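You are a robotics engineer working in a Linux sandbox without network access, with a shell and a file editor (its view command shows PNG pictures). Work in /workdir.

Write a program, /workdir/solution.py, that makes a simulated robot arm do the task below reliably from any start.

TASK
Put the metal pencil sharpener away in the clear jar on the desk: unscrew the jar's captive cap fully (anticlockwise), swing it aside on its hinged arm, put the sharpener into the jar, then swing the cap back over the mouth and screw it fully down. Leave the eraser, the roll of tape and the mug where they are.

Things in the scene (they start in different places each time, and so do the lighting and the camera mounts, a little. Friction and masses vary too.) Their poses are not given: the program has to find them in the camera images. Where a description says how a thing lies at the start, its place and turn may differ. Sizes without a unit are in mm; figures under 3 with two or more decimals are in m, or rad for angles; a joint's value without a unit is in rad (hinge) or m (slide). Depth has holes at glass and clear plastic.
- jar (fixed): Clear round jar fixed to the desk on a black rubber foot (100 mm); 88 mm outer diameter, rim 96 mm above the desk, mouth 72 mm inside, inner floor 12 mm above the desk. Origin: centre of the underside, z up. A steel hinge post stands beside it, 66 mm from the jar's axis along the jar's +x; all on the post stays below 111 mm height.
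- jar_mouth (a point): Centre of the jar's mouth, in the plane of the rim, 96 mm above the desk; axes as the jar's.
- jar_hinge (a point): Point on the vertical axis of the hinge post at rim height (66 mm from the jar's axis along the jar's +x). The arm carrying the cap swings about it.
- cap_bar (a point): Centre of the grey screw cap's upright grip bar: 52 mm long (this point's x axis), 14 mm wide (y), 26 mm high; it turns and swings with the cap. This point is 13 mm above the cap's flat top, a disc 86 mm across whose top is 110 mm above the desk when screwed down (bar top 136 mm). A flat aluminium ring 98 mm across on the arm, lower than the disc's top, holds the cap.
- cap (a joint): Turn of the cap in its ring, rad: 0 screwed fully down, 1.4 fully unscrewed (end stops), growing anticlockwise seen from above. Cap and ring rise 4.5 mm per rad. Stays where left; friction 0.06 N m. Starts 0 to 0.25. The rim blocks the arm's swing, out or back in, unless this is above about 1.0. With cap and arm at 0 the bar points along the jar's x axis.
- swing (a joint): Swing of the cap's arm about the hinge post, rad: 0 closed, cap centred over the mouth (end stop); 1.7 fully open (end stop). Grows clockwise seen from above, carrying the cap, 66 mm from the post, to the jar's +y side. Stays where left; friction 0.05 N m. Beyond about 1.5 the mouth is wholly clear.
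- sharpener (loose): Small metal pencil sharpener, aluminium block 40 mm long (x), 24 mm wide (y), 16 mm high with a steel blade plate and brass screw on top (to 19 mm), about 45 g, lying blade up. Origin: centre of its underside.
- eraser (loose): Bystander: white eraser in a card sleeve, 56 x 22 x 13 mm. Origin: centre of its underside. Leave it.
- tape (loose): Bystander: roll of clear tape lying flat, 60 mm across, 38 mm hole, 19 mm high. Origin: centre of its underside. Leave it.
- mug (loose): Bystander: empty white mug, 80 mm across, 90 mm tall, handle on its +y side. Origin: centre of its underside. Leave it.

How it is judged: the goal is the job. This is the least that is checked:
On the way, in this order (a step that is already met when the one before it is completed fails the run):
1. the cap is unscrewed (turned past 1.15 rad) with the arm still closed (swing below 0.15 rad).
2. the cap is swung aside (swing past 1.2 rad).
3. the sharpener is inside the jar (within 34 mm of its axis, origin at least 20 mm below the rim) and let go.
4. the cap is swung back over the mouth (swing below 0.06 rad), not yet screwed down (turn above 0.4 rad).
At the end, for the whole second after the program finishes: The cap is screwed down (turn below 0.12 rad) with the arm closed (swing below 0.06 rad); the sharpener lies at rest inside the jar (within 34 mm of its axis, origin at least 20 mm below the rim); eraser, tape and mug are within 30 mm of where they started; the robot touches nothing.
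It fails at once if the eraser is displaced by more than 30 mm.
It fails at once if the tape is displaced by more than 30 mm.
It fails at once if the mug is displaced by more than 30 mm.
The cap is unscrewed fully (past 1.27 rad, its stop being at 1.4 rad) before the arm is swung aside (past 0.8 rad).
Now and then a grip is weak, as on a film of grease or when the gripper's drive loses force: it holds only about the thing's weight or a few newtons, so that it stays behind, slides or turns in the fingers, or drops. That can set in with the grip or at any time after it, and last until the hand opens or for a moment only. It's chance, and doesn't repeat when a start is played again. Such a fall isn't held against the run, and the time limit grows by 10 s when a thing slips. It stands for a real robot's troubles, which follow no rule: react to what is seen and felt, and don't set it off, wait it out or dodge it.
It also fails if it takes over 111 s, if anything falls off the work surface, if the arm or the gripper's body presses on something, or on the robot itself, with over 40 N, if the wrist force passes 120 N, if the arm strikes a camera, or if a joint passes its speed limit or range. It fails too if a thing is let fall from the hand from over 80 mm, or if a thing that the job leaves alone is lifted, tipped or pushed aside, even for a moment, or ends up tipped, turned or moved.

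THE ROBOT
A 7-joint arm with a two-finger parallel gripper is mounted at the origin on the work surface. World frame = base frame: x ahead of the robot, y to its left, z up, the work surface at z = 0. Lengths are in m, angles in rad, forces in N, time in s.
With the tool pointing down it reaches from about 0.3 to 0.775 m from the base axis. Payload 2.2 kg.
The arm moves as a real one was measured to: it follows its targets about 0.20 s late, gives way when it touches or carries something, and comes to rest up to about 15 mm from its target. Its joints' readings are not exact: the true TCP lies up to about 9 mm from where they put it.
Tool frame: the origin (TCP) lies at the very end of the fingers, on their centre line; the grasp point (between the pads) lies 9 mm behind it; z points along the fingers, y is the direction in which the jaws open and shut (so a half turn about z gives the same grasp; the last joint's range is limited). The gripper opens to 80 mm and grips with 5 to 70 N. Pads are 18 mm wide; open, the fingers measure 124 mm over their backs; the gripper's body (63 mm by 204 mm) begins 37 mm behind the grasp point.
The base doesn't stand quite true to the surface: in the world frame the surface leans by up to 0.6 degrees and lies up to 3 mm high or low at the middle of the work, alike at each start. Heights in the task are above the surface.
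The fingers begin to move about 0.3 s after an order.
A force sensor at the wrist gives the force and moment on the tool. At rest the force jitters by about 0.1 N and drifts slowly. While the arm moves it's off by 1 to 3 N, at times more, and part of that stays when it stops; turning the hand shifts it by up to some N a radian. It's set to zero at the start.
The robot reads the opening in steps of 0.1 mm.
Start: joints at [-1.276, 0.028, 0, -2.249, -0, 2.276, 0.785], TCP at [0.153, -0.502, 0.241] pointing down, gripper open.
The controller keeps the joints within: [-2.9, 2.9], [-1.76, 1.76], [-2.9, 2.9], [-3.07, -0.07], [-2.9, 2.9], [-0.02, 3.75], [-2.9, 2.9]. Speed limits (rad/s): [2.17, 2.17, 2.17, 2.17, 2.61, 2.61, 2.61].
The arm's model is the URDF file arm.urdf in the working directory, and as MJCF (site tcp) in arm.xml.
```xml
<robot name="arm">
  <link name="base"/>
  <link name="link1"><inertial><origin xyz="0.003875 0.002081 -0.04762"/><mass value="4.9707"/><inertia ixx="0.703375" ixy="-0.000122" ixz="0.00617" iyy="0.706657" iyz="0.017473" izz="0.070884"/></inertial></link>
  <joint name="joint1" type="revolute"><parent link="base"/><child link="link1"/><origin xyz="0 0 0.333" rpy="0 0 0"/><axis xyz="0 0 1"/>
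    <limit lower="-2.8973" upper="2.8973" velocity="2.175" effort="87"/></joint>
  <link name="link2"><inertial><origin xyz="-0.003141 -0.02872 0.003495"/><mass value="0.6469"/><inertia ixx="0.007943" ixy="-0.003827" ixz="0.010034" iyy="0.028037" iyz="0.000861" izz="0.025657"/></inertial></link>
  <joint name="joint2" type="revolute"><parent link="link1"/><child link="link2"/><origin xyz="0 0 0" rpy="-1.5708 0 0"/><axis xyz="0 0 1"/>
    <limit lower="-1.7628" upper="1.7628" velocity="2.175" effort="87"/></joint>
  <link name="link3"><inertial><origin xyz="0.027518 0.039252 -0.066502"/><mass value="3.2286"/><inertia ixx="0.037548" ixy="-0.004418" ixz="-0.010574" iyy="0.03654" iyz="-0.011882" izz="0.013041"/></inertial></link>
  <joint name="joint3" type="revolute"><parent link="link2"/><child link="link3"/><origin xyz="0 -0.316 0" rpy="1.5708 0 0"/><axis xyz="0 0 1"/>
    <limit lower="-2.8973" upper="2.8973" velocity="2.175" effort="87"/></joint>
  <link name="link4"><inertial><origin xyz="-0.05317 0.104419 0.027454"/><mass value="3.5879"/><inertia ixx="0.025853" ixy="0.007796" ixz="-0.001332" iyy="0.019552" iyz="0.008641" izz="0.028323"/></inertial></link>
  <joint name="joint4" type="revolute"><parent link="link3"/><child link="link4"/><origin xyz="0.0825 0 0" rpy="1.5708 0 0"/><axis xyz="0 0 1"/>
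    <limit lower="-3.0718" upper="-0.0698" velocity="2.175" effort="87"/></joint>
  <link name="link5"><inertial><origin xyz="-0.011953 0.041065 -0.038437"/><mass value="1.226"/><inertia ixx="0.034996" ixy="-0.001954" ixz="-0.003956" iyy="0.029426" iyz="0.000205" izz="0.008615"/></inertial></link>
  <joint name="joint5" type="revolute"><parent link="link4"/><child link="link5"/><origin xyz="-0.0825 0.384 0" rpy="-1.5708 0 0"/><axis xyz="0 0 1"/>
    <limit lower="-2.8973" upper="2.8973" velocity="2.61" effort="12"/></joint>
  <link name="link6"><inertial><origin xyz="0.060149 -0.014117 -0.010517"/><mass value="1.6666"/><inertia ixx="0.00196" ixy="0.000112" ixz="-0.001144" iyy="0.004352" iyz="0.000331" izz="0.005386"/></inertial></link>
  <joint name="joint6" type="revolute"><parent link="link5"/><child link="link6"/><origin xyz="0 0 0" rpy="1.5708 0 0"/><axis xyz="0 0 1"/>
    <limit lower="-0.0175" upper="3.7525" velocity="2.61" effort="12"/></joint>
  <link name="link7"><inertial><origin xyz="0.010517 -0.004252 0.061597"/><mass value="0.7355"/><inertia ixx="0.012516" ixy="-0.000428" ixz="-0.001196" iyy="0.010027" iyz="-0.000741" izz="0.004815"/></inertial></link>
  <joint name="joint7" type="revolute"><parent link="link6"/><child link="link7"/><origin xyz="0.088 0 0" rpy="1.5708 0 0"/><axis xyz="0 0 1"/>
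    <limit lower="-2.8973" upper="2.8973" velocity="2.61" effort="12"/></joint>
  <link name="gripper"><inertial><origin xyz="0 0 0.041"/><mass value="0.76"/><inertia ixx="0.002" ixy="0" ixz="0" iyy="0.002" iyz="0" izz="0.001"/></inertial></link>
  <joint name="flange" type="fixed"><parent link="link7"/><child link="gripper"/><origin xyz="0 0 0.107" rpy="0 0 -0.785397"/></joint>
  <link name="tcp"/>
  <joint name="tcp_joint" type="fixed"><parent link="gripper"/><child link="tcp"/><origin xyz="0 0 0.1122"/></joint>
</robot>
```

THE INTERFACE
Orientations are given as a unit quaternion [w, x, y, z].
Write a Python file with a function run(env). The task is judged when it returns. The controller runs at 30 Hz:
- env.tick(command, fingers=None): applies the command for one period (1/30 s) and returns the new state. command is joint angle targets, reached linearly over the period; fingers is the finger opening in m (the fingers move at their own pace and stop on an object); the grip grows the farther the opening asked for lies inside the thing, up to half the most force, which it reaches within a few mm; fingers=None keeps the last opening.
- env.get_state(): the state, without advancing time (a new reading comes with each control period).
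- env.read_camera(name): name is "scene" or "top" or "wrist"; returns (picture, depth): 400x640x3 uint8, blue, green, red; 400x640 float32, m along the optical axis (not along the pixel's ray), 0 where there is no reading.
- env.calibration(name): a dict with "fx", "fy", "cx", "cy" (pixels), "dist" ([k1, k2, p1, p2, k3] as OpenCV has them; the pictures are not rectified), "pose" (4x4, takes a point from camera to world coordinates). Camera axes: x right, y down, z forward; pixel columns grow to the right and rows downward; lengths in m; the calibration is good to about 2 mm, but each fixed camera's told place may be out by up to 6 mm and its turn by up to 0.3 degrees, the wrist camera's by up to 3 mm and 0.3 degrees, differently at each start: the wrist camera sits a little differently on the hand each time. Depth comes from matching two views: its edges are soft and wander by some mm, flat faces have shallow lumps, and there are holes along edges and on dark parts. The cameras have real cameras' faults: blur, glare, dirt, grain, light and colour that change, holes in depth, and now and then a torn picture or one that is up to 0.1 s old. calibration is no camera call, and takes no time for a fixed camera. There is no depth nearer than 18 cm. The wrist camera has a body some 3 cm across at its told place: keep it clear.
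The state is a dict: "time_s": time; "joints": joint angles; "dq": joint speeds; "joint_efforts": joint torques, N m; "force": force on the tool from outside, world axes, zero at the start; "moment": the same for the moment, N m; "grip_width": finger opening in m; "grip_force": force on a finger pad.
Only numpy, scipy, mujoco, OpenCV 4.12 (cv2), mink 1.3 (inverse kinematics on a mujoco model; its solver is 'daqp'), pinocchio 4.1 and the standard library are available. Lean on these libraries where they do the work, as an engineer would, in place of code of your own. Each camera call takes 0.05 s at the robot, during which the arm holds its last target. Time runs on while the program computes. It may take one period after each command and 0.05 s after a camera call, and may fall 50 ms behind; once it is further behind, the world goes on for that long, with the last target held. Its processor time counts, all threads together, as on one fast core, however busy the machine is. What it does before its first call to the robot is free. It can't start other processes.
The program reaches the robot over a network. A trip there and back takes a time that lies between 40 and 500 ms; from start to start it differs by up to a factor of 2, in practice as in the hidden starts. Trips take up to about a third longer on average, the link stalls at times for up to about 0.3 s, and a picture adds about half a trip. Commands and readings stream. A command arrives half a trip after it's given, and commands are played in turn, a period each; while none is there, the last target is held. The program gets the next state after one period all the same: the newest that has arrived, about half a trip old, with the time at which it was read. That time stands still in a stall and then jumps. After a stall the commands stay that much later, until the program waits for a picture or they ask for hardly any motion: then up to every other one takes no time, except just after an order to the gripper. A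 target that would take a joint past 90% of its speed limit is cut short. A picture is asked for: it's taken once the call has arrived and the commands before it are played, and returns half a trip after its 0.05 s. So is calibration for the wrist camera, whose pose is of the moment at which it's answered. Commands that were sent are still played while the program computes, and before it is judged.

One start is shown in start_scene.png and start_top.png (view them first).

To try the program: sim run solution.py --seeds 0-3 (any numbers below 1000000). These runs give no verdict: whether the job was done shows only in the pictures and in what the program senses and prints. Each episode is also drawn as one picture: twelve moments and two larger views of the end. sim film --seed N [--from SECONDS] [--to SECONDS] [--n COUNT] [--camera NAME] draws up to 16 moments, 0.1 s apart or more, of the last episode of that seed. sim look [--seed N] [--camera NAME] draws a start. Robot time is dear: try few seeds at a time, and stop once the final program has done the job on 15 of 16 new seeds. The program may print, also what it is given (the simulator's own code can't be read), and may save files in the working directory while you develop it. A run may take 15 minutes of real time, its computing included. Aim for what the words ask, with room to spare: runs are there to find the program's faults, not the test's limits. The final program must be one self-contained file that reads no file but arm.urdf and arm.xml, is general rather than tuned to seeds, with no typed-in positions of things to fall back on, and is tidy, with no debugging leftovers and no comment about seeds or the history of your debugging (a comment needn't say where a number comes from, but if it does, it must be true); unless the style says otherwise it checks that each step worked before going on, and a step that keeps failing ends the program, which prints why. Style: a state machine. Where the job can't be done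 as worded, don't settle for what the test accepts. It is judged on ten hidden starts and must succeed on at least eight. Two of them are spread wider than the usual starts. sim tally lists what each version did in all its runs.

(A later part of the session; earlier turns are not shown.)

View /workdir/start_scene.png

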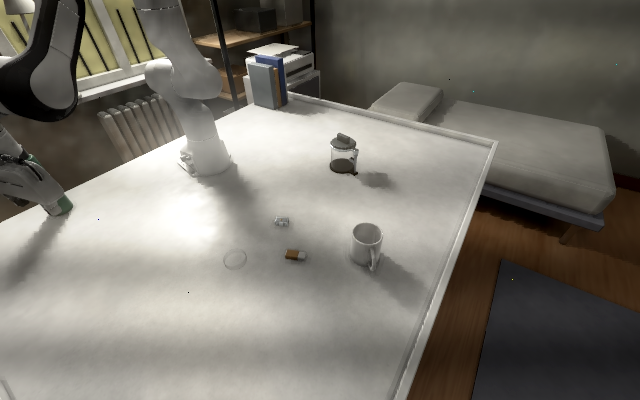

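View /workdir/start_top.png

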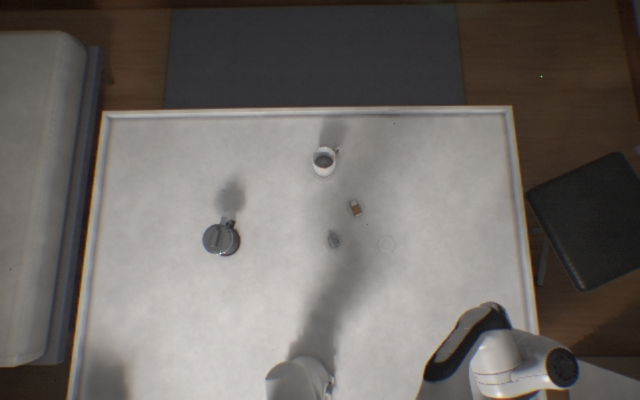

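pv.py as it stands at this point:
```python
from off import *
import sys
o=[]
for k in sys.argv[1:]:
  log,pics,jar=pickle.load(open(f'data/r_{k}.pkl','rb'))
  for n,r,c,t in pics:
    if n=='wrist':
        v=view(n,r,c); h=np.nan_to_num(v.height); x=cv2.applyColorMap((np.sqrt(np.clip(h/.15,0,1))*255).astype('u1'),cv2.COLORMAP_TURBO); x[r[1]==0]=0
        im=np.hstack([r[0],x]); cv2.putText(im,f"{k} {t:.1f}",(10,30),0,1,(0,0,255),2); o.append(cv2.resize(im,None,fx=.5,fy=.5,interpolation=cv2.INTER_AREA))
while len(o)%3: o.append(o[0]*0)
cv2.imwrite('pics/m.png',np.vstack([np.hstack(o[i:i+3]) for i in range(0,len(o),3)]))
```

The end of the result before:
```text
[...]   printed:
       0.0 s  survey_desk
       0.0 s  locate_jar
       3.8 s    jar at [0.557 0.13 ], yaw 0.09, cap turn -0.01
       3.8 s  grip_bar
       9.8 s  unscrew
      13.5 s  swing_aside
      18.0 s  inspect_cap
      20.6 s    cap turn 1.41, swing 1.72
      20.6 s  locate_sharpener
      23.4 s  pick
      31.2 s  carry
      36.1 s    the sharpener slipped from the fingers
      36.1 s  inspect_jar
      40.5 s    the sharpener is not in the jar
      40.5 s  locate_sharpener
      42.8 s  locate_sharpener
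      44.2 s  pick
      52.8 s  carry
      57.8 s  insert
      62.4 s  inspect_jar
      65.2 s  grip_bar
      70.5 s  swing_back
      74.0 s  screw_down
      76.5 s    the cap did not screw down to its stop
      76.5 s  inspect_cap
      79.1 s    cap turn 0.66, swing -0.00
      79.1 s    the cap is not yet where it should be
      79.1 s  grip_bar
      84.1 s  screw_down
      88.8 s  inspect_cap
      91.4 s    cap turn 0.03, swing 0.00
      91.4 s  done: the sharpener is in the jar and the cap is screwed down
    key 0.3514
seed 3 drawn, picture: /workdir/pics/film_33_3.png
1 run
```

```bash
cd /workdir; python pv.py 0.3383 0.3514; sed -n '1,300p' solution.py
```

```bash
cd /workdir; sed -n '470,900p' solution.py
```

View /workdir/pics/m.png

```text
"""Put the pencil sharpener away in the jar with the captive screw cap.

The fixed cameras tell roughly where things are, the wrist camera measures them
from above, and a state machine (class Job) does the work and checks each step.

A hand pose is [x, y, z, yaw, pitch] of the TCP: at pitch 0 the fingers point
straight down, and a positive pitch tips them towards the wrist camera's side.
"""
from collections import Counter, deque
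from dataclasses import dataclass
from itertools import product

import cv2
import mink
import mujoco
import numpy as np
from scipy import ndimage
from scipy.optimize import least_squares
from scipy.spatial.transform import Rotation

RATE = 30

# The things.
RIM_HEIGHT = 0.096
JAR_RADIUS = 0.050
HINGE_OFFSET = 0.066
POST_RADIUS, POST_HEIGHT = 0.014, 0.111
RING_RADIUS = 0.049
CAP_HEIGHT, BAR_HEIGHT = 0.110, 0.136
BAR_LENGTH, BAR_WIDTH = 0.052, 0.014
THREAD_RISE = 0.0045
TURN_STOP, SWING_STOP = 1.4, 1.7
MUG_RADIUS, MUG_HEIGHT = 0.040, 0.090
TAPE_RADIUS, TAPE_BORE, TAPE_HEIGHT = 0.030, 0.019, 0.019
SHARPENER_POSES = np.array([[0.040, 0.024, 0.017],      # length, width, height: flat,
                            [0.040, 0.018, 0.024],      # on its side,
                            [0.024, 0.018, 0.040]])     # on its end

# The robot.
# Stiffness of the arm's impedance controller and its joints' friction, fitted to logged torques.
JOINT_STIFFNESS, FLANGE_STIFFNESS = np.diag([40, 30, 50, 25, 35, 25, 10]), np.diag([400] * 3 + [15] * 3)
JOINT_FRICTION = np.array([0.65, 1.1, 0.5, 1.0, 1.2, 0.67, 0.39])
JOINT_PACE = np.array([0.8] * 4 + [1.0] * 3)     # rad/s on average; the peak is 1.9 times that
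LAG = 0.45                      # s from a command until the readings show most of its effect
REACH = (0.30, 0.775)
YAW_RANGE = (-1.7, 3.2)         # hand yaw from the radial direction that the last joint allows
PAD_WIDTH = 0.018
TRAVEL_HEIGHT = 0.19            # TCP height that clears everything on the desk
LOOK_HEIGHT = 0.36              # wrist camera height for measuring


class Failure(Exception):
    """The job cannot go on."""


# ---------------------------------------------------------------- geometry

def unit(angle):
    return np.array([np.cos(angle), np.sin(angle)])


def heading(vector):
    return np.arctan2(vector[1], vector[0])


def wrap(angle, around=0.0, period=2 * np.pi):
    """The equivalent of an angle that lies nearest to `around`."""
    return around + (angle - around + period / 2) % period - period / 2


def rotation(pose):
    return Rotation.from_euler("ZYX", [pose[3], -pose[4], np.pi]).as_matrix()


def at_height(pose, z):
    return np.r_[pose[:2], z, pose[3:]]


def usable_yaws(xy, axis):
    """The hand yaws along an axis, either way round, that the wrist can take at xy."""
    yaws = wrap(axis, heading(xy), np.pi) + np.pi * np.arange(-1, 2)
    return [yaw for yaw in yaws if YAW_RANGE[0] < yaw - heading(xy) < YAW_RANGE[1]]


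def disc(centre, radius, height):
    """Points (x, y, height) that cover the top of an upright cylinder."""
    rings = [r * unit(np.arange(0, 2 * np.pi, 0.006 / r)).T for r in np.arange(radius, 0.002, -0.012)]
    xy = np.vstack(rings) + centre
    return np.c_[xy, np.full(len(xy), height)]


def fit_circle(xy, guess, radius, spread=0.002):
    """Centre of a circle of known radius through most of the points."""
    return least_squares(lambda c: np.linalg.norm(xy - c, axis=1) - radius, guess,
                         loss="cauchy", f_scale=spread).x


def fit_rectangle(xy):
    """Centre, heading of the long side, length and width of the rectangle round the points."""
    centre, (a, b), degrees = cv2.minAreaRect((xy * 1000).astype(np.float32))
    axis = np.radians(degrees) + (np.pi / 2 if b > a else 0.0)
    return np.array(centre) / 1000, axis, max(a, b) / 1000, min(a, b) / 1000


@dataclass
class Jar:
    xy: np.ndarray
    yaw: float
    desk: float                 # world z of the desk under it

    @property
    def hinge(self):
        return self.xy + HINGE_OFFSET * unit(self.yaw)

    def cap_centre(self, swing):
        return self.hinge - HINGE_OFFSET * unit(self.yaw - swing)

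    def swing_at(self, xy):
        return wrap(self.yaw - heading(self.hinge - xy))

    def tops(self):
        """Obstacle points for the jar with its cap swung aside."""
        cap, rise = self.cap_centre(SWING_STOP), THREAD_RISE * TURN_STOP
        return np.vstack([disc(self.xy, JAR_RADIUS - 0.004, RIM_HEIGHT),
                          disc(self.hinge, POST_RADIUS, POST_HEIGHT),
                          disc(cap, RING_RADIUS, CAP_HEIGHT + rise),
                          disc(cap, BAR_LENGTH / 2, BAR_HEIGHT + rise)])


@dataclass
class Block:
    """A small thing on the desk."""
    xy: np.ndarray
    axis: float
    length: float
    width: float
    height: float
    desk: float


@dataclass
class Grasp:
    pose: np.ndarray
    opening: float
    fits_jar: bool              # fingers and sharpener together pass through the mouth


# ---------------------------------------------------------------- motion

class Arm:
    """Moves the hand along Cartesian paths, making up for the joints' friction and sag."""

    def __init__(self, env):
        self.env = env
        model = mujoco.MjModel.from_xml_path("arm.xml")
        model.jnt_range[3, 1] = -0.55       # keeps the elbow from straightening
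        self.planned, self.probe = mink.Configuration(model), mink.Configuration(model)
        self.hand_task = mink.FrameTask("tcp", "site", position_cost=1.0, orientation_cost=0.3)
        self.elbow_task = mink.PostureTask(model, cost=[0, 0, 0.03, 0, 0, 0, 0])
        self.elbow_task.set_target(np.zeros(7))
        self.limits = [mink.ConfigurationLimit(model, min_distance_from_limits=0.06)]
        self.state = env.get_state()
        self.planned.update(self.state["joints"])
        self.pose = np.zeros(5)
        self.pose[3] = heading(self.frame()[:3, 3])
        self.pose = self.measured()
        self.drift = np.zeros(7)    # way each joint last had to go, -1..1
        self.trim = np.zeros(7)     # torque learnt while settling
        self.lifts = deque([0.0], maxlen=5)     # latest upward forces on the hand
        self.fingers = None

    @property
    def width(self):
        return self.state["grip_width"]

    @property
    def twist(self):
        """Torque on the hand about the vertical."""
        return self.state["moment"][2]

    def frame(self):
        """The TCP's 4x4 pose by the joint readings."""
        self.probe.update(self.state["joints"])
        return self.probe.get_transform_frame_to_world("tcp", "site").as_matrix()

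    def measured(self):
        frame = self.frame()
        yaw = wrap(heading(frame[:, 0]), self.pose[3])
        return np.r_[frame[:3, 3], yaw, np.arcsin(frame[2, 0])]

    def _solve(self, configuration, pose, steps):
        self.hand_task.set_target(mink.SE3.from_rotation_and_translation(
            mink.SO3.from_matrix(rotation(pose)), pose[:3]))
        for _ in range(steps):
            step = mink.solve_ik(configuration, [self.hand_task, self.elbow_task], 1.0, "daqp",
                                 damping=1e-4, limits=self.limits)
            configuration.integrate_inplace(step, 1.0)

    def _rehearse(self, pose):
        """The joint angles at even steps along a straight move to a pose."""
        self.probe.update(self.planned.q)
        angles = [self.probe.q]
        for share in np.linspace(0, 1, 7)[1:]:
            self._solve(self.probe, self.pose + share * (pose - self.pose), 3)
            angles.append(self.probe.q)
        return np.array(angles)

    def can_reach(self, pose):
        self._rehearse(pose)
        error = self.hand_task.compute_error(self.probe)
        return np.linalg.norm(error[:3]) < 0.002 and np.linalg.norm(error[3:]) < 0.02

    def _stiffness(self):
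        jacobian = self.planned.get_frame_jacobian("gripper", "body")
        return JOINT_STIFFNESS + jacobian.T @ FLANGE_STIFFNESS @ jacobian

    def tick(self):
        """Send the planned joint angles, led by as much as it takes to overcome friction and sag."""
        lead = np.linalg.solve(self._stiffness(), self.trim + 0.95 * JOINT_FRICTION * self.drift)
        self.state = self.env.tick(self.planned.q + lead, self.fingers)
        self.lifts.append(self.state["force"][2])

    def wait(self, seconds, until=lambda: False):
        """Hold the target; True if the condition came about."""
        for _ in range(round(seconds * RATE)):
            self.tick()
            if until():
                return True
        return False

    def follow(self, path, seconds, stop=lambda: False):
        """Follow path(0..1) smoothly; False if cut short by the stop condition."""
        steps = max(1, round(seconds * RATE))
        for u in np.arange(1, steps + 1) / steps:
            before = self.planned.q
            self.pose = path(u ** 3 * (10 - 15 * u + 6 * u * u))
            self._solve(self.planned, self.pose, 2)
            self.drift = np.clip(self.drift + (self.planned.q - before) / 0.0005, -1, 1)
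            self.tick()
            if stop():
                return False
        return True

    def move(self, goal, speed=0.3, stop=lambda: False):
        """Move in a straight line, slowly enough for the joints to keep in step."""
        start, change = self.pose, goal - self.pose
        steps = np.abs(np.diff(self._rehearse(goal), axis=0))
        seconds = max(0.4, np.linalg.norm(change[:3]) / speed,
                      len(steps) * (steps / JOINT_PACE).max(),          # joint speed
                      2.0 * np.sqrt(steps.sum(axis=0)[1:6].max()))      # joint acceleration
        return self.follow(lambda u: start + u * change, seconds, stop)

    def travel(self, goal):
        """Go to a pose above the things, first rising clear of them."""
        if self.pose[2] < TRAVEL_HEIGHT - 0.005:
            self.move(at_height(self.pose, TRAVEL_HEIGHT), speed=0.15)
        self.move(goal)

    def rest(self, stop=lambda: False):
        """Wait for the arm to catch up and stand still; False if the stop condition came first."""
        caught_up = self.state["time_s"] + LAG
        self.wait(2.0, lambda: stop() or (self.state["time_s"] > caught_up
                                          and np.abs(self.state["dq"]).max() < 0.02))
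        return not stop()

    def settle(self, tolerance=0.002, stop=lambda: False):
        """In free space, work off the position error. The arm lags, so each correction is waited out."""
        for _ in range(4):
            if not self.rest(stop):
                return False
            off = self.measured() - self.pose
            if np.linalg.norm(off[:3]) < tolerance and np.abs(off[3:]).max() < 0.025:
                return True
            error = self.planned.q - self.state["joints"]
            for step in [error / 4] * 4:
                self.drift = np.clip(self.drift + step / 0.001, -1, 1)
                self.trim = np.clip(self.trim + 0.35 * self._stiffness() @ step, -2.5, 2.5)
                self.tick()
        return self.rest(stop)

    def relax(self):
        """Stop pushing: bring the target back to the pose that the hand is in."""
        self.move(self.measured())
        self.drift = np.zeros(7)

    def bump_guard(self, newtons=5.0):
        """A condition that is true when something pushes the hand up."""
        base = np.median(self.lifts)
        return lambda: np.median(self.lifts) - base > newtons

    def close(self):
        """Shut the fingers until they stop, and return their opening."""
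        self.fingers = 0.0
        start, widths = self.width, []

        def stopped():
            widths.append((self.state["time_s"], self.width))
            earlier = [w for t, w in widths if t <= self.state["time_s"] - 0.2]
            return bool(earlier) and self.width < start - 0.002 and abs(earlier[-1] - self.width) < 0.0003
```

```text

def find_tape(view):
    """The centre of the clear tape roll, which shows as a ring without depth; or None."""
    scale = view.focal / (view.eye[2] - TAPE_HEIGHT / 2)
    reach = int((TAPE_RADIUS + 0.012) * scale)
    radius = np.hypot(*np.ogrid[-reach:reach + 1, -reach:reach + 1]) / scale
    holes = np.isnan(view.height).astype(np.float32)

    def share_of_holes(shape):
        found, seen = (cv2.filter2D(image, -1, shape / shape.sum(), borderType=cv2.BORDER_CONSTANT)
                       for image in (holes, np.ones_like(holes)))
        return found / np.maximum(seen, 0.45)

    ring = (radius > TAPE_BORE) & (radius < TAPE_RADIUS)
    bore, outside = radius < TAPE_BORE - 0.004, np.abs(radius - TAPE_RADIUS - 0.008) < 0.004
    match = share_of_holes(ring) - share_of_holes(bore) - share_of_holes(outside)
    index = np.unravel_index(match.argmax(), match.shape)
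    if match[index] < 0.5:
        return None
    ray = view.directions[index]
    return view.eye[:2] + ray[:2] * (TAPE_HEIGHT / 2 - view.eye[2]) / ray[2]


def find_obstacles(view, sharpener, jar, mug):
    """Points (x, y, height) on top of everything near the sharpener."""
    offset = view.xy - sharpener.xy
    itself = ((np.abs(offset @ unit(sharpener.axis)) < sharpener.length / 2 + 0.005)
              & (np.abs(offset @ unit(sharpener.axis + np.pi / 2)) < sharpener.width / 2 + 0.005))
    tops = [jar.tops()]
    for patch in patches(view.between(0.007, 0.15) & ~itself, 60):
        tops.append(np.c_[view.xy[patch], view.height[patch]])
    if mug is not None:
        wall = view.xy[view.between(0.03, MUG_HEIGHT + 0.005) & (view.distance(mug) < MUG_RADIUS + 0.02)]
        if len(wall) > 1000:
            mug = fit_circle(wall[::10], mug, MUG_RADIUS - 0.002)
        tops.append(disc(mug, MUG_RADIUS + 0.001, MUG_HEIGHT))
    tape = find_tape(view)
    if tape is not None:
        tops.append(disc(tape, TAPE_RADIUS, TAPE_HEIGHT))
    tops = np.vstack(tops)
    tops = tops[np.argsort(-tops[:, 2])]
    cells = np.round(tops[:, :2] / 0.004).astype(int) @ [1000, 1]
    return tops[np.unique(cells, return_index=True)[1]]


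# ---------------------------------------------------------------- grasp planning

class Clutter:
    """The things round the sharpener, as upright columns of points."""

    def __init__(self, tops, desk):
        self.tops, self.desk = tops, desk
        layers = np.vstack([tops - [0, 0, drop] for drop in np.arange(0, 0.15, 0.012)])
        self.points = layers[layers[:, 2] > 0] + [0, 0, desk]

    def clearance(self, pose, opening):
        """Least distance from the hand to any of the things."""
        half = opening / 2
        boxes = np.array([[[-0.010, -half - 0.016, -0.018], [0.010, half + 0.016, 0.0]],     # fingertips
                          [[-0.011, -half - 0.023, -0.046], [0.011, half + 0.023, -0.018]],  # fingers
                          [[-0.032, -0.102, -0.112], [0.032, 0.102, -0.046]],                # body
                          [[0.030, -0.008, -0.115], [0.092, 0.033, -0.073]],                 # camera
                          [[-0.060, -0.060, -0.250], [0.060, 0.060, -0.112]]])               # wrist
        near = self.points[np.linalg.norm(self.points[:, :2] - pose[:2], axis=1) < 0.17]
        local = ((near - pose[:3]) @ rotation(pose))[:, None]
        outside = np.maximum(np.maximum(boxes[:, 0] - local, local - boxes[:, 1]), 0)
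        return np.linalg.norm(outside, axis=2).min(initial=1.0)

    def height_along(self, start, end, radius):
        """World z of the highest thing within a radius of the line between two places."""
        line = np.linspace(start, end, 30)
        near = np.linalg.norm(self.tops[:, None, :2] - line, axis=2).min(axis=1) < radius
        return self.desk + self.tops[near, 2].max(initial=0.0)


def plan_grasp(arm, block, clutter):
    """The reachable grasp that keeps best clear of the other things; None if there is none."""
    options = []
    for lengthwise, skew, pitch in product((False, True), (0, -0.3, 0.3), (0, 0.25, -0.25, 0.5, -0.45)):
        span = block.length if lengthwise else block.width
        opening = span + 0.018 + 0.02 * abs(skew)
        z = block.desk + max(0.004, block.height - 0.015) + PAD_WIDTH / 2 * abs(np.sin(pitch))
        for yaw in usable_yaws(block.xy, block.axis + skew + lengthwise * np.pi / 2):
            pose = np.r_[block.xy + 0.009 * np.sin(pitch) * unit(yaw), z, yaw, pitch]
            clearance = clutter.clearance(pose, opening)
            if clearance > 0.003:
                merit = (min(clearance, 0.016) - 0.006 * lengthwise - 0.012 * abs(skew)
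                         - 0.005 * abs(pitch) - 0.0005 * abs(yaw - arm.pose[3]))
                options.append((merit, Grasp(pose, opening, span < 0.03)))
    options.sort(key=lambda option: -option[0])
    return next((grasp for _, grasp in options
                 if arm.can_reach(grasp.pose) and arm.can_reach(at_height(grasp.pose, TRAVEL_HEIGHT))), None)


def plan_set_down(arm, grasp, clutter):
    """A pose near the grasp at which to put the sharpener so that it can be taken across its width."""
    options = []
    for dx, dy, twist in product(np.linspace(-0.06, 0.06, 5), np.linspace(-0.06, 0.06, 5), (0, -0.7, 0.7)):
        pose = grasp.pose + [dx, dy, 0.001, twist, 0]
        across = [np.r_[pose[:3], yaw, 0] for yaw in usable_yaws(pose[:2], pose[3] + np.pi / 2)]
        room = min(clutter.clearance(pose, grasp.opening), 0.025)
        if room > 0.008 and YAW_RANGE[0] < pose[3] - heading(pose) < YAW_RANGE[1]:
            room = min(room, max(clutter.clearance(other, 0.044) for other in across))
            options.append((room - 0.03 * np.hypot(dx, dy) - 0.002 * abs(twist), pose))
    options.sort(key=lambda option: -option[0])
    return next((pose for _, pose in options if arm.can_reach(at_height(pose, TRAVEL_HEIGHT))), grasp.pose)


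# ---------------------------------------------------------------- the job

class Job:
    """The state machine: each state is a method that returns the next state, or None when done."""

    def __init__(self, env):
        self.env, self.arm = env, Arm(env)
        self.home = self.arm.pose
        self.mount = np.linalg.inv(self.arm.frame()) @ np.asarray(env.calibration("wrist")["pose"])
        self.setbacks = Counter()
        self.jar = self.jar_guess = self.mug = None
        self.guesses = []                   # places to look for the sharpener
        self.turn = self.swing = 0.0        # the cap's state as last known
        self.bar_flip = 0.0                 # half turns between the hand and the bar
        self.grasp = self.clutter = None
        self.held_width = 0.0
        self.stowed = False

    def run(self):
        state = self.survey_desk
        while state:
            self.say(state.__name__)
            state = state()
        self.say("done: the sharpener is in the jar and the cap is screwed down")

    def say(self, text):
        print(f"{self.arm.state['time_s']:6.1f} s  {text}")

    def setback(self, step, why, next_state, allowed=3):
        """Count a failed step and go on from the given state, or give up."""
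        self.setbacks[step] += 1
        if self.setbacks[step] > allowed:
            raise Failure(f"{why} ({self.setbacks[step]} failures of step '{step}')")
        self.say(f"  {why}")
        return next_state

    def look_down(self, xy, yaw, attempt=0):
        """A wrist picture from above a place; later attempts see it from a little to the side."""
        yaw += (0, 0.5, -0.5)[attempt % 3]
        pose = np.array([0, 0, 0, yaw, np.arcsin(-self.mount[0, 2]) - 0.12 * (attempt % 2)])
        turned = rotation(pose)
        axis = turned @ self.mount[:3, 2]
        pose[:3] = np.r_[xy, 0] + axis * LOOK_HEIGHT / axis[2] - turned @ self.mount[:3, 3]
        self.arm.travel(pose)
        self.arm.rest()
        self.arm.wait(0.1)
        return View(self.env, "wrist")

    # -- finding the jar

    def survey_desk(self):
        if np.linalg.norm(self.arm.pose - self.home) > 0.01:
            self.arm.travel(self.home)
            self.arm.rest()
        jar, mug, self.guesses = survey([View(self.env, name) for name in ("top", "scene")])
        if self.jar:
            return self.locate_sharpener
        if jar is None:
            return self.setback("survey", "no jar in the fixed cameras' pictures", self.survey_desk)
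        self.jar_guess, self.mug = jar, mug
        return self.locate_jar

    def locate_jar(self):
        cap = find_cap(self.look_down(self.jar_guess, heading(self.jar_guess), self.setbacks["jar"]))
        if cap is None:
            return self.setback("jar", "the wrist camera cannot make out the cap", self.locate_jar)
        self.jar_guess, bar, top, yaw = cap
        if yaw is None:
            return self.setback("jar", "the wrist camera cannot make out the hinge", self.locate_jar)
        self.turn = wrap(bar - yaw, TURN_STOP / 2, np.pi)
        self.jar = Jar(self.jar_guess, yaw, top - BAR_HEIGHT - THREAD_RISE * self.turn)
        self.say(f"  jar at {self.jar.xy.round(3)}, yaw {yaw:.2f}, cap turn {self.turn:.2f}")
        return self.grip_bar

    # -- working the cap

    def bar_pose(self, turn, swing):
        """The hand's pose for holding the bar. A swing beyond a stop presses the cap against it."""
        z = self.jar.desk + CAP_HEIGHT + 0.008 + THREAD_RISE * turn
        yaw = self.jar.yaw + turn - np.clip(swing, 0, SWING_STOP) + self.bar_flip
        return np.r_[self.jar.cap_centre(swing), z, yaw, 0]

    def bar_loose(self):
        """True if the bar does not lie flat between the pads."""
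        return abs(self.arm.width - BAR_WIDTH) > 0.0015

    def drive_cap(self, turn, swing):
        """Move the held cap towards a turn and a swing; False if it jammed or came loose."""
        start, change = np.array([self.turn, self.swing]), np.array([turn - self.turn, swing - self.swing])
        free = self.arm.twist

        def path(u):
            self.turn, self.swing = start + u * change
            return self.bar_pose(self.turn, self.swing)

        def trouble():
            return self.bar_loose() or abs(self.arm.twist - free) > 1.5

        return self.arm.follow(path, 0.3 + np.abs(change).max() / 0.7, trouble) and self.arm.rest(trouble)

    def turn_to_stop(self, stop, swing):
        """Turn the cap until its end stop is felt; False if it is not felt where it should be."""
        way = np.sign(stop - TURN_STOP / 2)
        if not self.drive_cap(stop - way * 0.06, swing):
            return False
        free = self.arm.twist
        for beyond in (0.05, 0.10, 0.15, 0.20):
            if not self.drive_cap(stop + way * beyond, swing):
                return False
            if way * (free - self.arm.twist) > 0.15:
                return way * (self.arm.measured()[3] - self.bar_pose(stop, swing)[3]) > -0.06
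        return False

    def let_go_of_bar(self):
        self.arm.relax()
        self.arm.open(0.045)

    def cap_setback(self, why):
        self.let_go_of_bar()
        return self.setback("cap", why, self.inspect_cap, allowed=5)

    def grip_bar(self):
        arm = self.arm
        middle = self.jar.yaw + 0.55
        self.bar_flip = wrap(middle, heading(self.jar.xy) + np.mean(YAW_RANGE), np.pi) - middle
        pose = self.bar_pose(self.turn, self.swing)
        arm.fingers = 0.045
        arm.travel(at_height(pose, pose[2] + 0.055))
        arm.settle(0.004)
        bumped = arm.bump_guard()
        if not (arm.move(pose, 0.05, bumped) and arm.settle(0.003, bumped)):
            return self.cap_setback("the fingers met something on the way to the bar")
        arm.close()
        if self.bar_loose():
            return self.cap_setback("the bar is not square between the fingers")
        if self.stowed:
            return self.screw_down if self.swing < 0.1 and self.turn < 0.8 else self.swing_back
        return self.unscrew if self.swing < 0.15 else self.swing_aside

    def raise_cap(self):
        """Make sure that the cap is high enough to pass over the rim."""
        return self.turn > TURN_STOP - 0.12 or self.drive_cap(TURN_STOP - 0.05, self.swing)

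    def unscrew(self):
        if not self.turn_to_stop(TURN_STOP, -0.05):
            return self.cap_setback("the cap did not unscrew to its stop")
        return self.swing_aside

    def swing_aside(self):
        if not (self.raise_cap() and self.drive_cap(TURN_STOP - 0.01, SWING_STOP + 0.05)):
            return self.cap_setback("the cap jammed or came loose while swinging aside")
        self.let_go_of_bar()
        return self.inspect_cap

    def swing_back(self):
        driven = self.raise_cap() and self.drive_cap(TURN_STOP - 0.08, -0.15)
        if not driven or self.jar.swing_at(self.arm.measured()[:2]) > 0.1:
            return self.cap_setback("the cap did not swing back over the mouth")
        return self.screw_down

    def screw_down(self):
        if not self.turn_to_stop(0.0, -0.08):
            return self.cap_setback("the cap did not screw down to its stop")
        self.drive_cap(0.005, -0.12)    # torque on the stop swings the arm open within its play: press it shut
        self.let_go_of_bar()
        return self.inspect_cap

    def inspect_cap(self):
        """See what state the cap is in, and go on accordingly."""
        view = self.look_down(self.jar.cap_centre(self.swing), heading(self.jar.xy), self.setbacks["sight"])
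        cap = find_cap(view)
        if cap is None:
            top = view.xy[view.between(CAP_HEIGHT, 0.15) & (view.distance(self.jar.hinge) < 0.12)]
            self.swing = np.clip(self.jar.swing_at(top.mean(axis=0)), 0, SWING_STOP) if len(top) else SWING_STOP / 2
            return self.setback("sight", "the wrist camera cannot make out the cap", self.inspect_cap, allowed=5)
        centre, bar = cap[:2]
        self.swing = self.jar.swing_at(centre)
        self.turn = wrap(bar - self.jar.yaw + self.swing, TURN_STOP / 2, np.pi)
        self.say(f"  cap turn {self.turn:.2f}, swing {self.swing:.2f}")
        if self.stowed and self.turn < 0.08 and self.swing < 0.06:
            return None
        if not self.stowed and self.swing > 1.55:
            return self.locate_sharpener
        return self.setback("regrip", "the cap is not yet where it should be", self.grip_bar, allowed=5)

    # -- moving the sharpener

    def locate_sharpener(self):
        if not self.guesses:
            return self.setback("search", "the sharpener is at none of the likely places", self.survey_desk, 2)
        guess = self.guesses.pop(0)
        self.arm.fingers = 0.08
        view = self.look_down(guess, heading(guess), self.setbacks["search"])
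        block = find_sharpener(view, self.jar)
        if block is None:
            return self.locate_sharpener
        if np.linalg.norm(block.xy - guess) > 0.04:
            self.guesses.insert(0, block.xy)
            return self.locate_sharpener
        self.clutter = Clutter(find_obstacles(view, block, self.jar, self.mug), block.desk)
        self.grasp = plan_grasp(self.arm, block, self.clutter)
        self.guesses = [block.xy]
        if self.grasp is None:
            return self.setback("search", "no grasp of the sharpener keeps clear of the other things",
                                self.locate_sharpener, 2)
        return self.pick

    def dropped(self):
        return self.arm.width < self.held_width - 0.008

    def recover(self):
        """The sharpener has left the fingers: look for it below the hand."""
        below = self.arm.measured()[:2]
        self.guesses = [below]
        self.arm.rest()
        over_jar = np.linalg.norm(below - self.jar.xy) < JAR_RADIUS + 0.03
        return self.setback("grip", "the sharpener slipped from the fingers",
                            self.inspect_jar if over_jar else self.locate_sharpener, allowed=4)

    def lower_to(self, pose):
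        """Come down on a pose at the desk from above; False if the hand met something."""
        arm = self.arm
        bumped = arm.bump_guard()
        return (arm.move(at_height(pose, pose[2] + 0.03), 0.08, bumped) and arm.settle(stop=bumped)
                and arm.move(pose, 0.05, bumped) and arm.rest(bumped))

    def hover_height(self, start, end):
        """A TCP height at which the hand and what hangs from it can pass between two places."""
        return max(self.clutter.height_along(start, end, 0.06) + 0.04,
                   self.clutter.height_along(start, end, 0.13) + 0.015, self.clutter.desk + 0.06)

    def pick(self):
        arm, pose = self.arm, self.grasp.pose
        arm.fingers = self.grasp.opening
        arm.travel(at_height(pose, TRAVEL_HEIGHT))
        arm.move(at_height(pose, self.hover_height(pose[:2], pose[:2])), 0.15)
        arm.settle(0.004)
        if not self.lower_to(pose):
            too_high = arm.measured()[2] > pose[2] + 0.006
            arm.relax()
            if too_high:
                return self.setback("pick", "the fingers met something above the desk", self.locate_sharpener)
        self.held_width = arm.close()
        if not 0.013 < self.held_width < (0.030 if self.grasp.fits_jar else 0.046):
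            arm.open(self.grasp.opening)
            return self.setback("pick", "the fingers did not close on the sharpener's sides", self.locate_sharpener)
        return self.carry if self.grasp.fits_jar else self.set_down

    def carry_to(self, goal):
        """Lift the sharpener and bring it above a pose; False if it was lost on the way."""
        arm = self.arm
        z = self.hover_height(arm.pose[:2], goal[:2])
        return (arm.move(at_height(arm.pose, z), 0.07, self.dropped) and not arm.wait(0.2, self.dropped)
                and arm.move(at_height(goal, z), 0.2, self.dropped) and arm.settle(stop=self.dropped))

    def set_down(self):
        """Put the sharpener back on the desk, where it can be taken anew."""
        pose = self.grasp.pose if self.grasp.fits_jar else plan_set_down(self.arm, self.grasp, self.clutter)
        if not self.carry_to(pose):
            return self.recover()
        if not self.lower_to(pose):
            self.arm.relax()
        self.arm.open(self.held_width + 0.014)
        self.guesses = [pose[:2]]
        return self.setback("set down", "taking the sharpener anew", self.locate_sharpener)

    def carry(self):
        # With this yaw the gripper's body and camera pass beside the open cap and the post.
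        yaw = min(usable_yaws(self.jar.xy, self.jar.yaw + 0.3), key=lambda y: abs(y - self.arm.pose[3]))
        shift = (0, 0.004, -0.004)[self.setbacks["insert"] % 3] * unit(yaw + np.pi / 2)
        if not self.carry_to(np.r_[self.jar.xy + shift, 0, yaw, 0]):
            return self.recover()
        return self.insert

    def insert(self):
        """Lower the sharpener as far into the mouth as the fingers fit, and let it go."""
        arm, rim = self.arm, self.jar.desk + RIM_HEIGHT
        bumped = arm.bump_guard(4.0)

        def stop():
            return bumped() or self.dropped()

        lowered = (arm.move(at_height(arm.pose, rim + 0.015), 0.06, stop) and arm.settle(stop=stop)
                   and arm.move(at_height(arm.pose, rim - 0.024), 0.04, stop) and arm.rest(stop))
        if self.dropped():
            return self.recover()
        if not lowered:
            arm.relax()
        if arm.measured()[2] > rim - 0.012:
            retry = self.set_down if self.setbacks["insert"] == 2 else self.carry
            return self.setback("insert", "the sharpener does not go through the mouth", retry, allowed=5)
        arm.open(arm.width + 0.008)
        arm.wait(0.2)
        self.guesses = [self.jar.xy]
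        return self.inspect_jar

    def inspect_jar(self):
        for attempt in range(2):
            view = self.look_down(self.jar.xy, heading(self.jar.xy), attempt)
            inside = view.between(0.020, 0.060) & (view.distance(self.jar.xy) < 0.042)
            if patches(inside, 300):
                self.stowed = True
                return self.grip_bar
        return self.setback("stow", "the sharpener is not in the jar", self.locate_sharpener)


def run(env):
    job = Job(env)
    try:
        job.run()
    except Failure as failure:
        job.say(f"giving up: {failure}")
```

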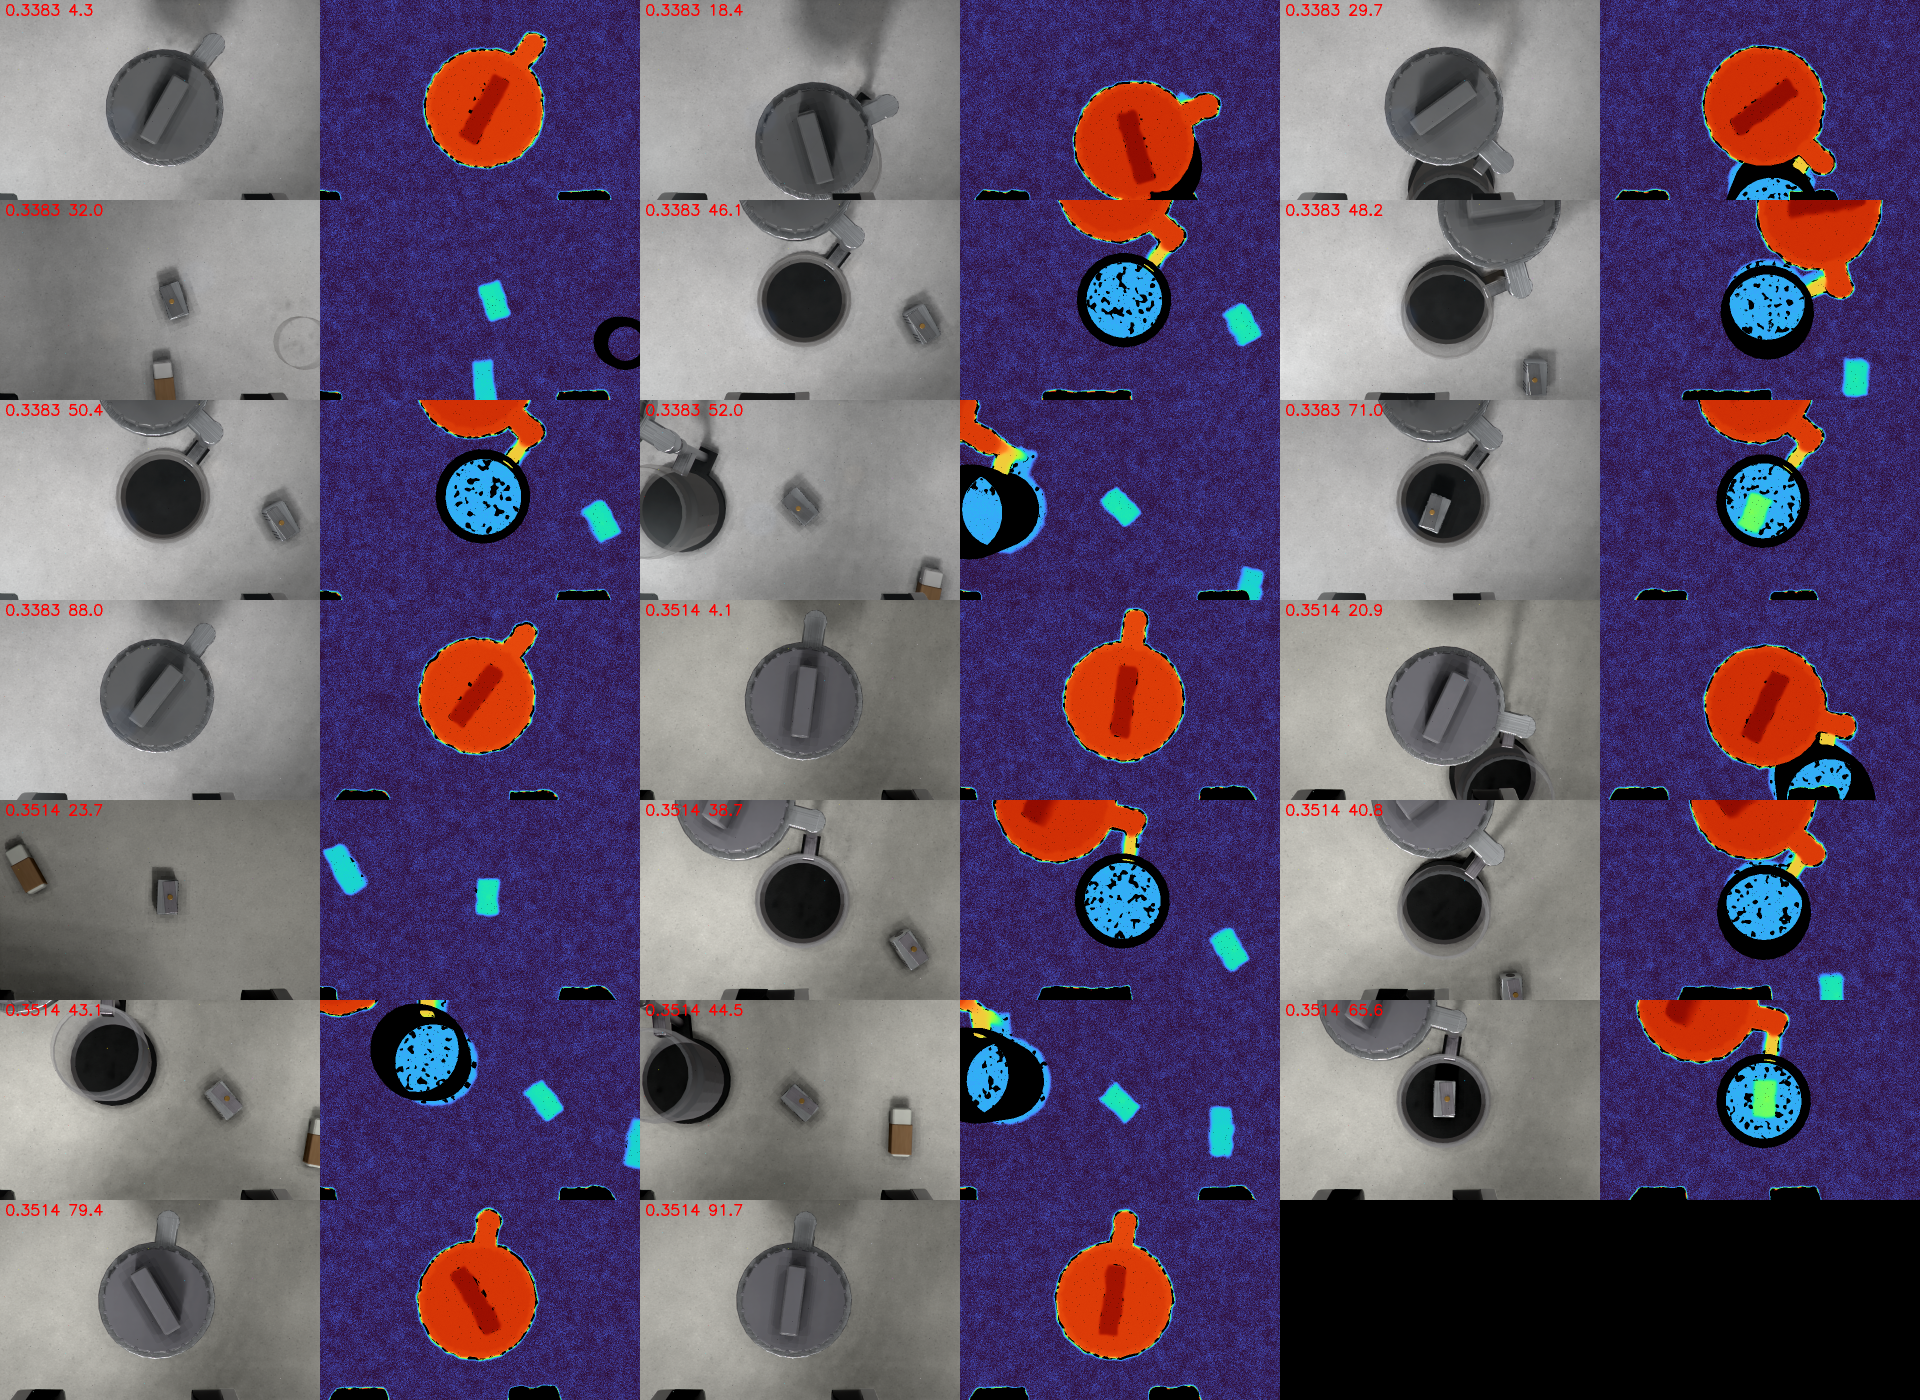

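```bash
cd /workdir; python - <<'E'
s=open('solution.py').read()
def rep(a,b):
    global s
    assert a in s,a
    s=s.replace(a,b)
rep('''        self.drift = np.zeros(7)    # way each joint last had to go, -1..1
        self.trim = np.zeros(7)     # torque learnt while settling
''','''        self.sense = np.zeros(7)                # way each joint last had to go, -1..1
        self.trim = np.zeros(7)                 # torque learnt while settling
''')
s=s.replace("self.drift","self.sense")
rep('''                return self.grip_bar
        return self.setback("stow"''','''                return self.grip_bar
            beside = find_sharpener(view, self.jar)
            if beside:
                self.guesses = [beside.xy]
                break
        return self.setback("stow"''')
rep("# The robot.\n# Stiffness of the arm's impedance controller and its joints' friction, fitted to logged torques.","# The robot. The controller's stiffness and the joints' friction are rounded fits to logged torques.")
rep("        if self.jar:\n","        if self.jar is not None:\n")
rep("            if beside:\n","            if beside is not None:\n")
open('solution.py','w').write(s)
E
python - <<'E'
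import glob,pickle,numpy as np
for fn in glob.glob('/workdir/data/r_*'):
    log=pickle.load(open(fn,'rb'))[0]; w=np.array([l[2]['grip_width'] for l in log if l[2]['grip_force']>25 and l[2]['grip_width']<.019]); print(fn[-10:],"%.1f %.1f"%(np.percentile(w,98)*1e3,w.max()*1e3),end=' | ')
E
echo; cat > f.sh <<'E'
sim run solution.py --seeds $1 | grep -v -E "s  (survey_desk|locate_jar|grip_bar|unscrew|swing_|inspect_|screw_down|insert|carry|pick|locate_sh)|printed" | sed 's/(forces smoothed.*limit)//'
E
sh f.sh 100-107
```

```text
0.3379.pkl 14.1 14.1 | 0.3269.pkl 14.0 14.0 | 0.3489.pkl 14.3 14.3 | 0.3497.pkl 13.9 13.9 | 0.3373.pkl 13.9 13.9 | 0.3383.pkl 14.0 14.0 | 0.3345.pkl 14.3 14.3 | 0.3313.pkl 13.9 13.9 | 0.3587.pkl 13.9 13.9 | 0.3514.pkl 13.9 13.9 | 0.3635.pkl 14.0 14.0 | 0.3593.pkl 14.0 14.0 | 0.3368.pkl 13.9 13.9 | 0.3586.pkl 14.3 14.3 | 0.3339.pkl 13.9 13.9 | 0.3443.pkl 14.0 14.0 | 
seed 100: ran (60.6 s, 0.22 s of it while the program computed)
  peaks : {'wrist_N': 5.37, 'joint_speed': 0.68}
       3.5 s    jar at [0.441 0.075], yaw -0.40, cap turn 0.23
      19.8 s    cap turn 1.42, swing 1.71
      58.9 s    cap turn -0.01, swing 0.00
      58.9 s  done: the sharpener is in the jar and the cap is screwed down
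seed 101: ran (64.83 s, 0.35 s of it while the program computed)
  peaks : {'wrist_N': 4.13, 'joint_speed': 0.68}
       4.2 s    jar at [0.487 0.111], yaw 0.10, cap turn 0.07
      21.5 s    cap turn 1.42, swing 1.70
      62.8 s    cap turn 0.02, swing 0.00
      62.8 s  done: the sharpener is in the jar and the cap is screwed down
seed 102: ran (64.92 s, 0.2 s of it while the program computed)
  peaks : {'wrist_N': 6.98, 'joint_speed': 0.72}
       4.3 s    jar at [0.516 0.242], yaw -0.18, cap turn 0.19
      21.9 s    cap turn 1.38, swing 1.71
      63.0 s    cap turn 0.01, swing -0.00
      63.0 s  done: the sharpener is in the jar and the cap is screwed down
seed 103: ran (60.78 s, 0.28 s of it while the program computed)
  peaks : {'wrist_N': 5.19, 'joint_speed': 0.68}
       3.6 s    jar at [0.452 0.065], yaw 0.34, cap turn 0.20
      19.9 s    cap turn 1.36, swing 1.69
      59.0 s    cap turn 0.01, swing 0.01
      59.0 s  done: the sharpener is in the jar and the cap is screwed down
seed 104: ran (64.64 s, 0.2 s of it while the program computed)
  peaks : {'wrist_N': 5.01, 'joint_speed': 0.65}
       4.1 s    jar at [0.633 0.203], yaw -0.33, cap turn 0.09
      21.1 s    cap turn 1.45, swing 1.71
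      62.8 s    cap turn -0.00, swing -0.00
      62.8 s  done: the sharpener is in the jar and the cap is screwed down
seed 105: ran (79.53 s, 0.34 s of it while the program computed)
  peaks : {'wrist_N': 6.86, 'joint_speed': 0.7}
       4.4 s    jar at [0.498 0.224], yaw 0.02, cap turn 0.09
      21.9 s    cap turn 1.45, swing 1.72
      35.8 s    the sharpener slipped from the fingers
      77.5 s    cap turn 0.01, swing 0.01
      77.5 s  done: the sharpener is in the jar and the cap is screwed down
seed 106: ran (60.8 s, 0.22 s of it while the program computed)
  peaks : {'wrist_N': 5.54, 'joint_speed': 0.67}
       3.4 s    jar at [0.465 0.025], yaw -0.03, cap turn 0.25
      20.1 s    cap turn 1.36, swing 1.69
      59.0 s    cap turn 0.01, swing 0.00
      59.0 s  done: the sharpener is in the jar and the cap is screwed down
seed 107: ran (59.43 s, 0.28 s of it while the program computed)
  peaks : {'wrist_N': 8.37, 'joint_speed': 0.64}
       3.4 s    jar at [0.55 0.02], yaw 0.22, cap turn 0.13
      19.8 s    cap turn 1.41, swing 1.72
      57.7 s    cap turn 0.00, swing 0.00
      57.7 s  done: the sharpener is in the jar and the cap is screwed down
seed 100 drawn, picture: /workdir/pics/film_41_100.png
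seed 101 drawn, picture: /workdir/pics/film_41_101.png
seed 102 drawn, picture: /workdir/pics/film_41_102.png
seed 103 drawn, picture: /workdir/pics/film_41_103.png
seed 104 drawn, picture: /workdir/pics/film_41_104.png
seed 105 drawn, picture: /workdir/pics/film_41_105.png
seed 106 drawn, picture: /workdir/pics/film_41_106.png
seed 107 drawn, picture: /workdir/pics/film_41_107.png
8 run
```

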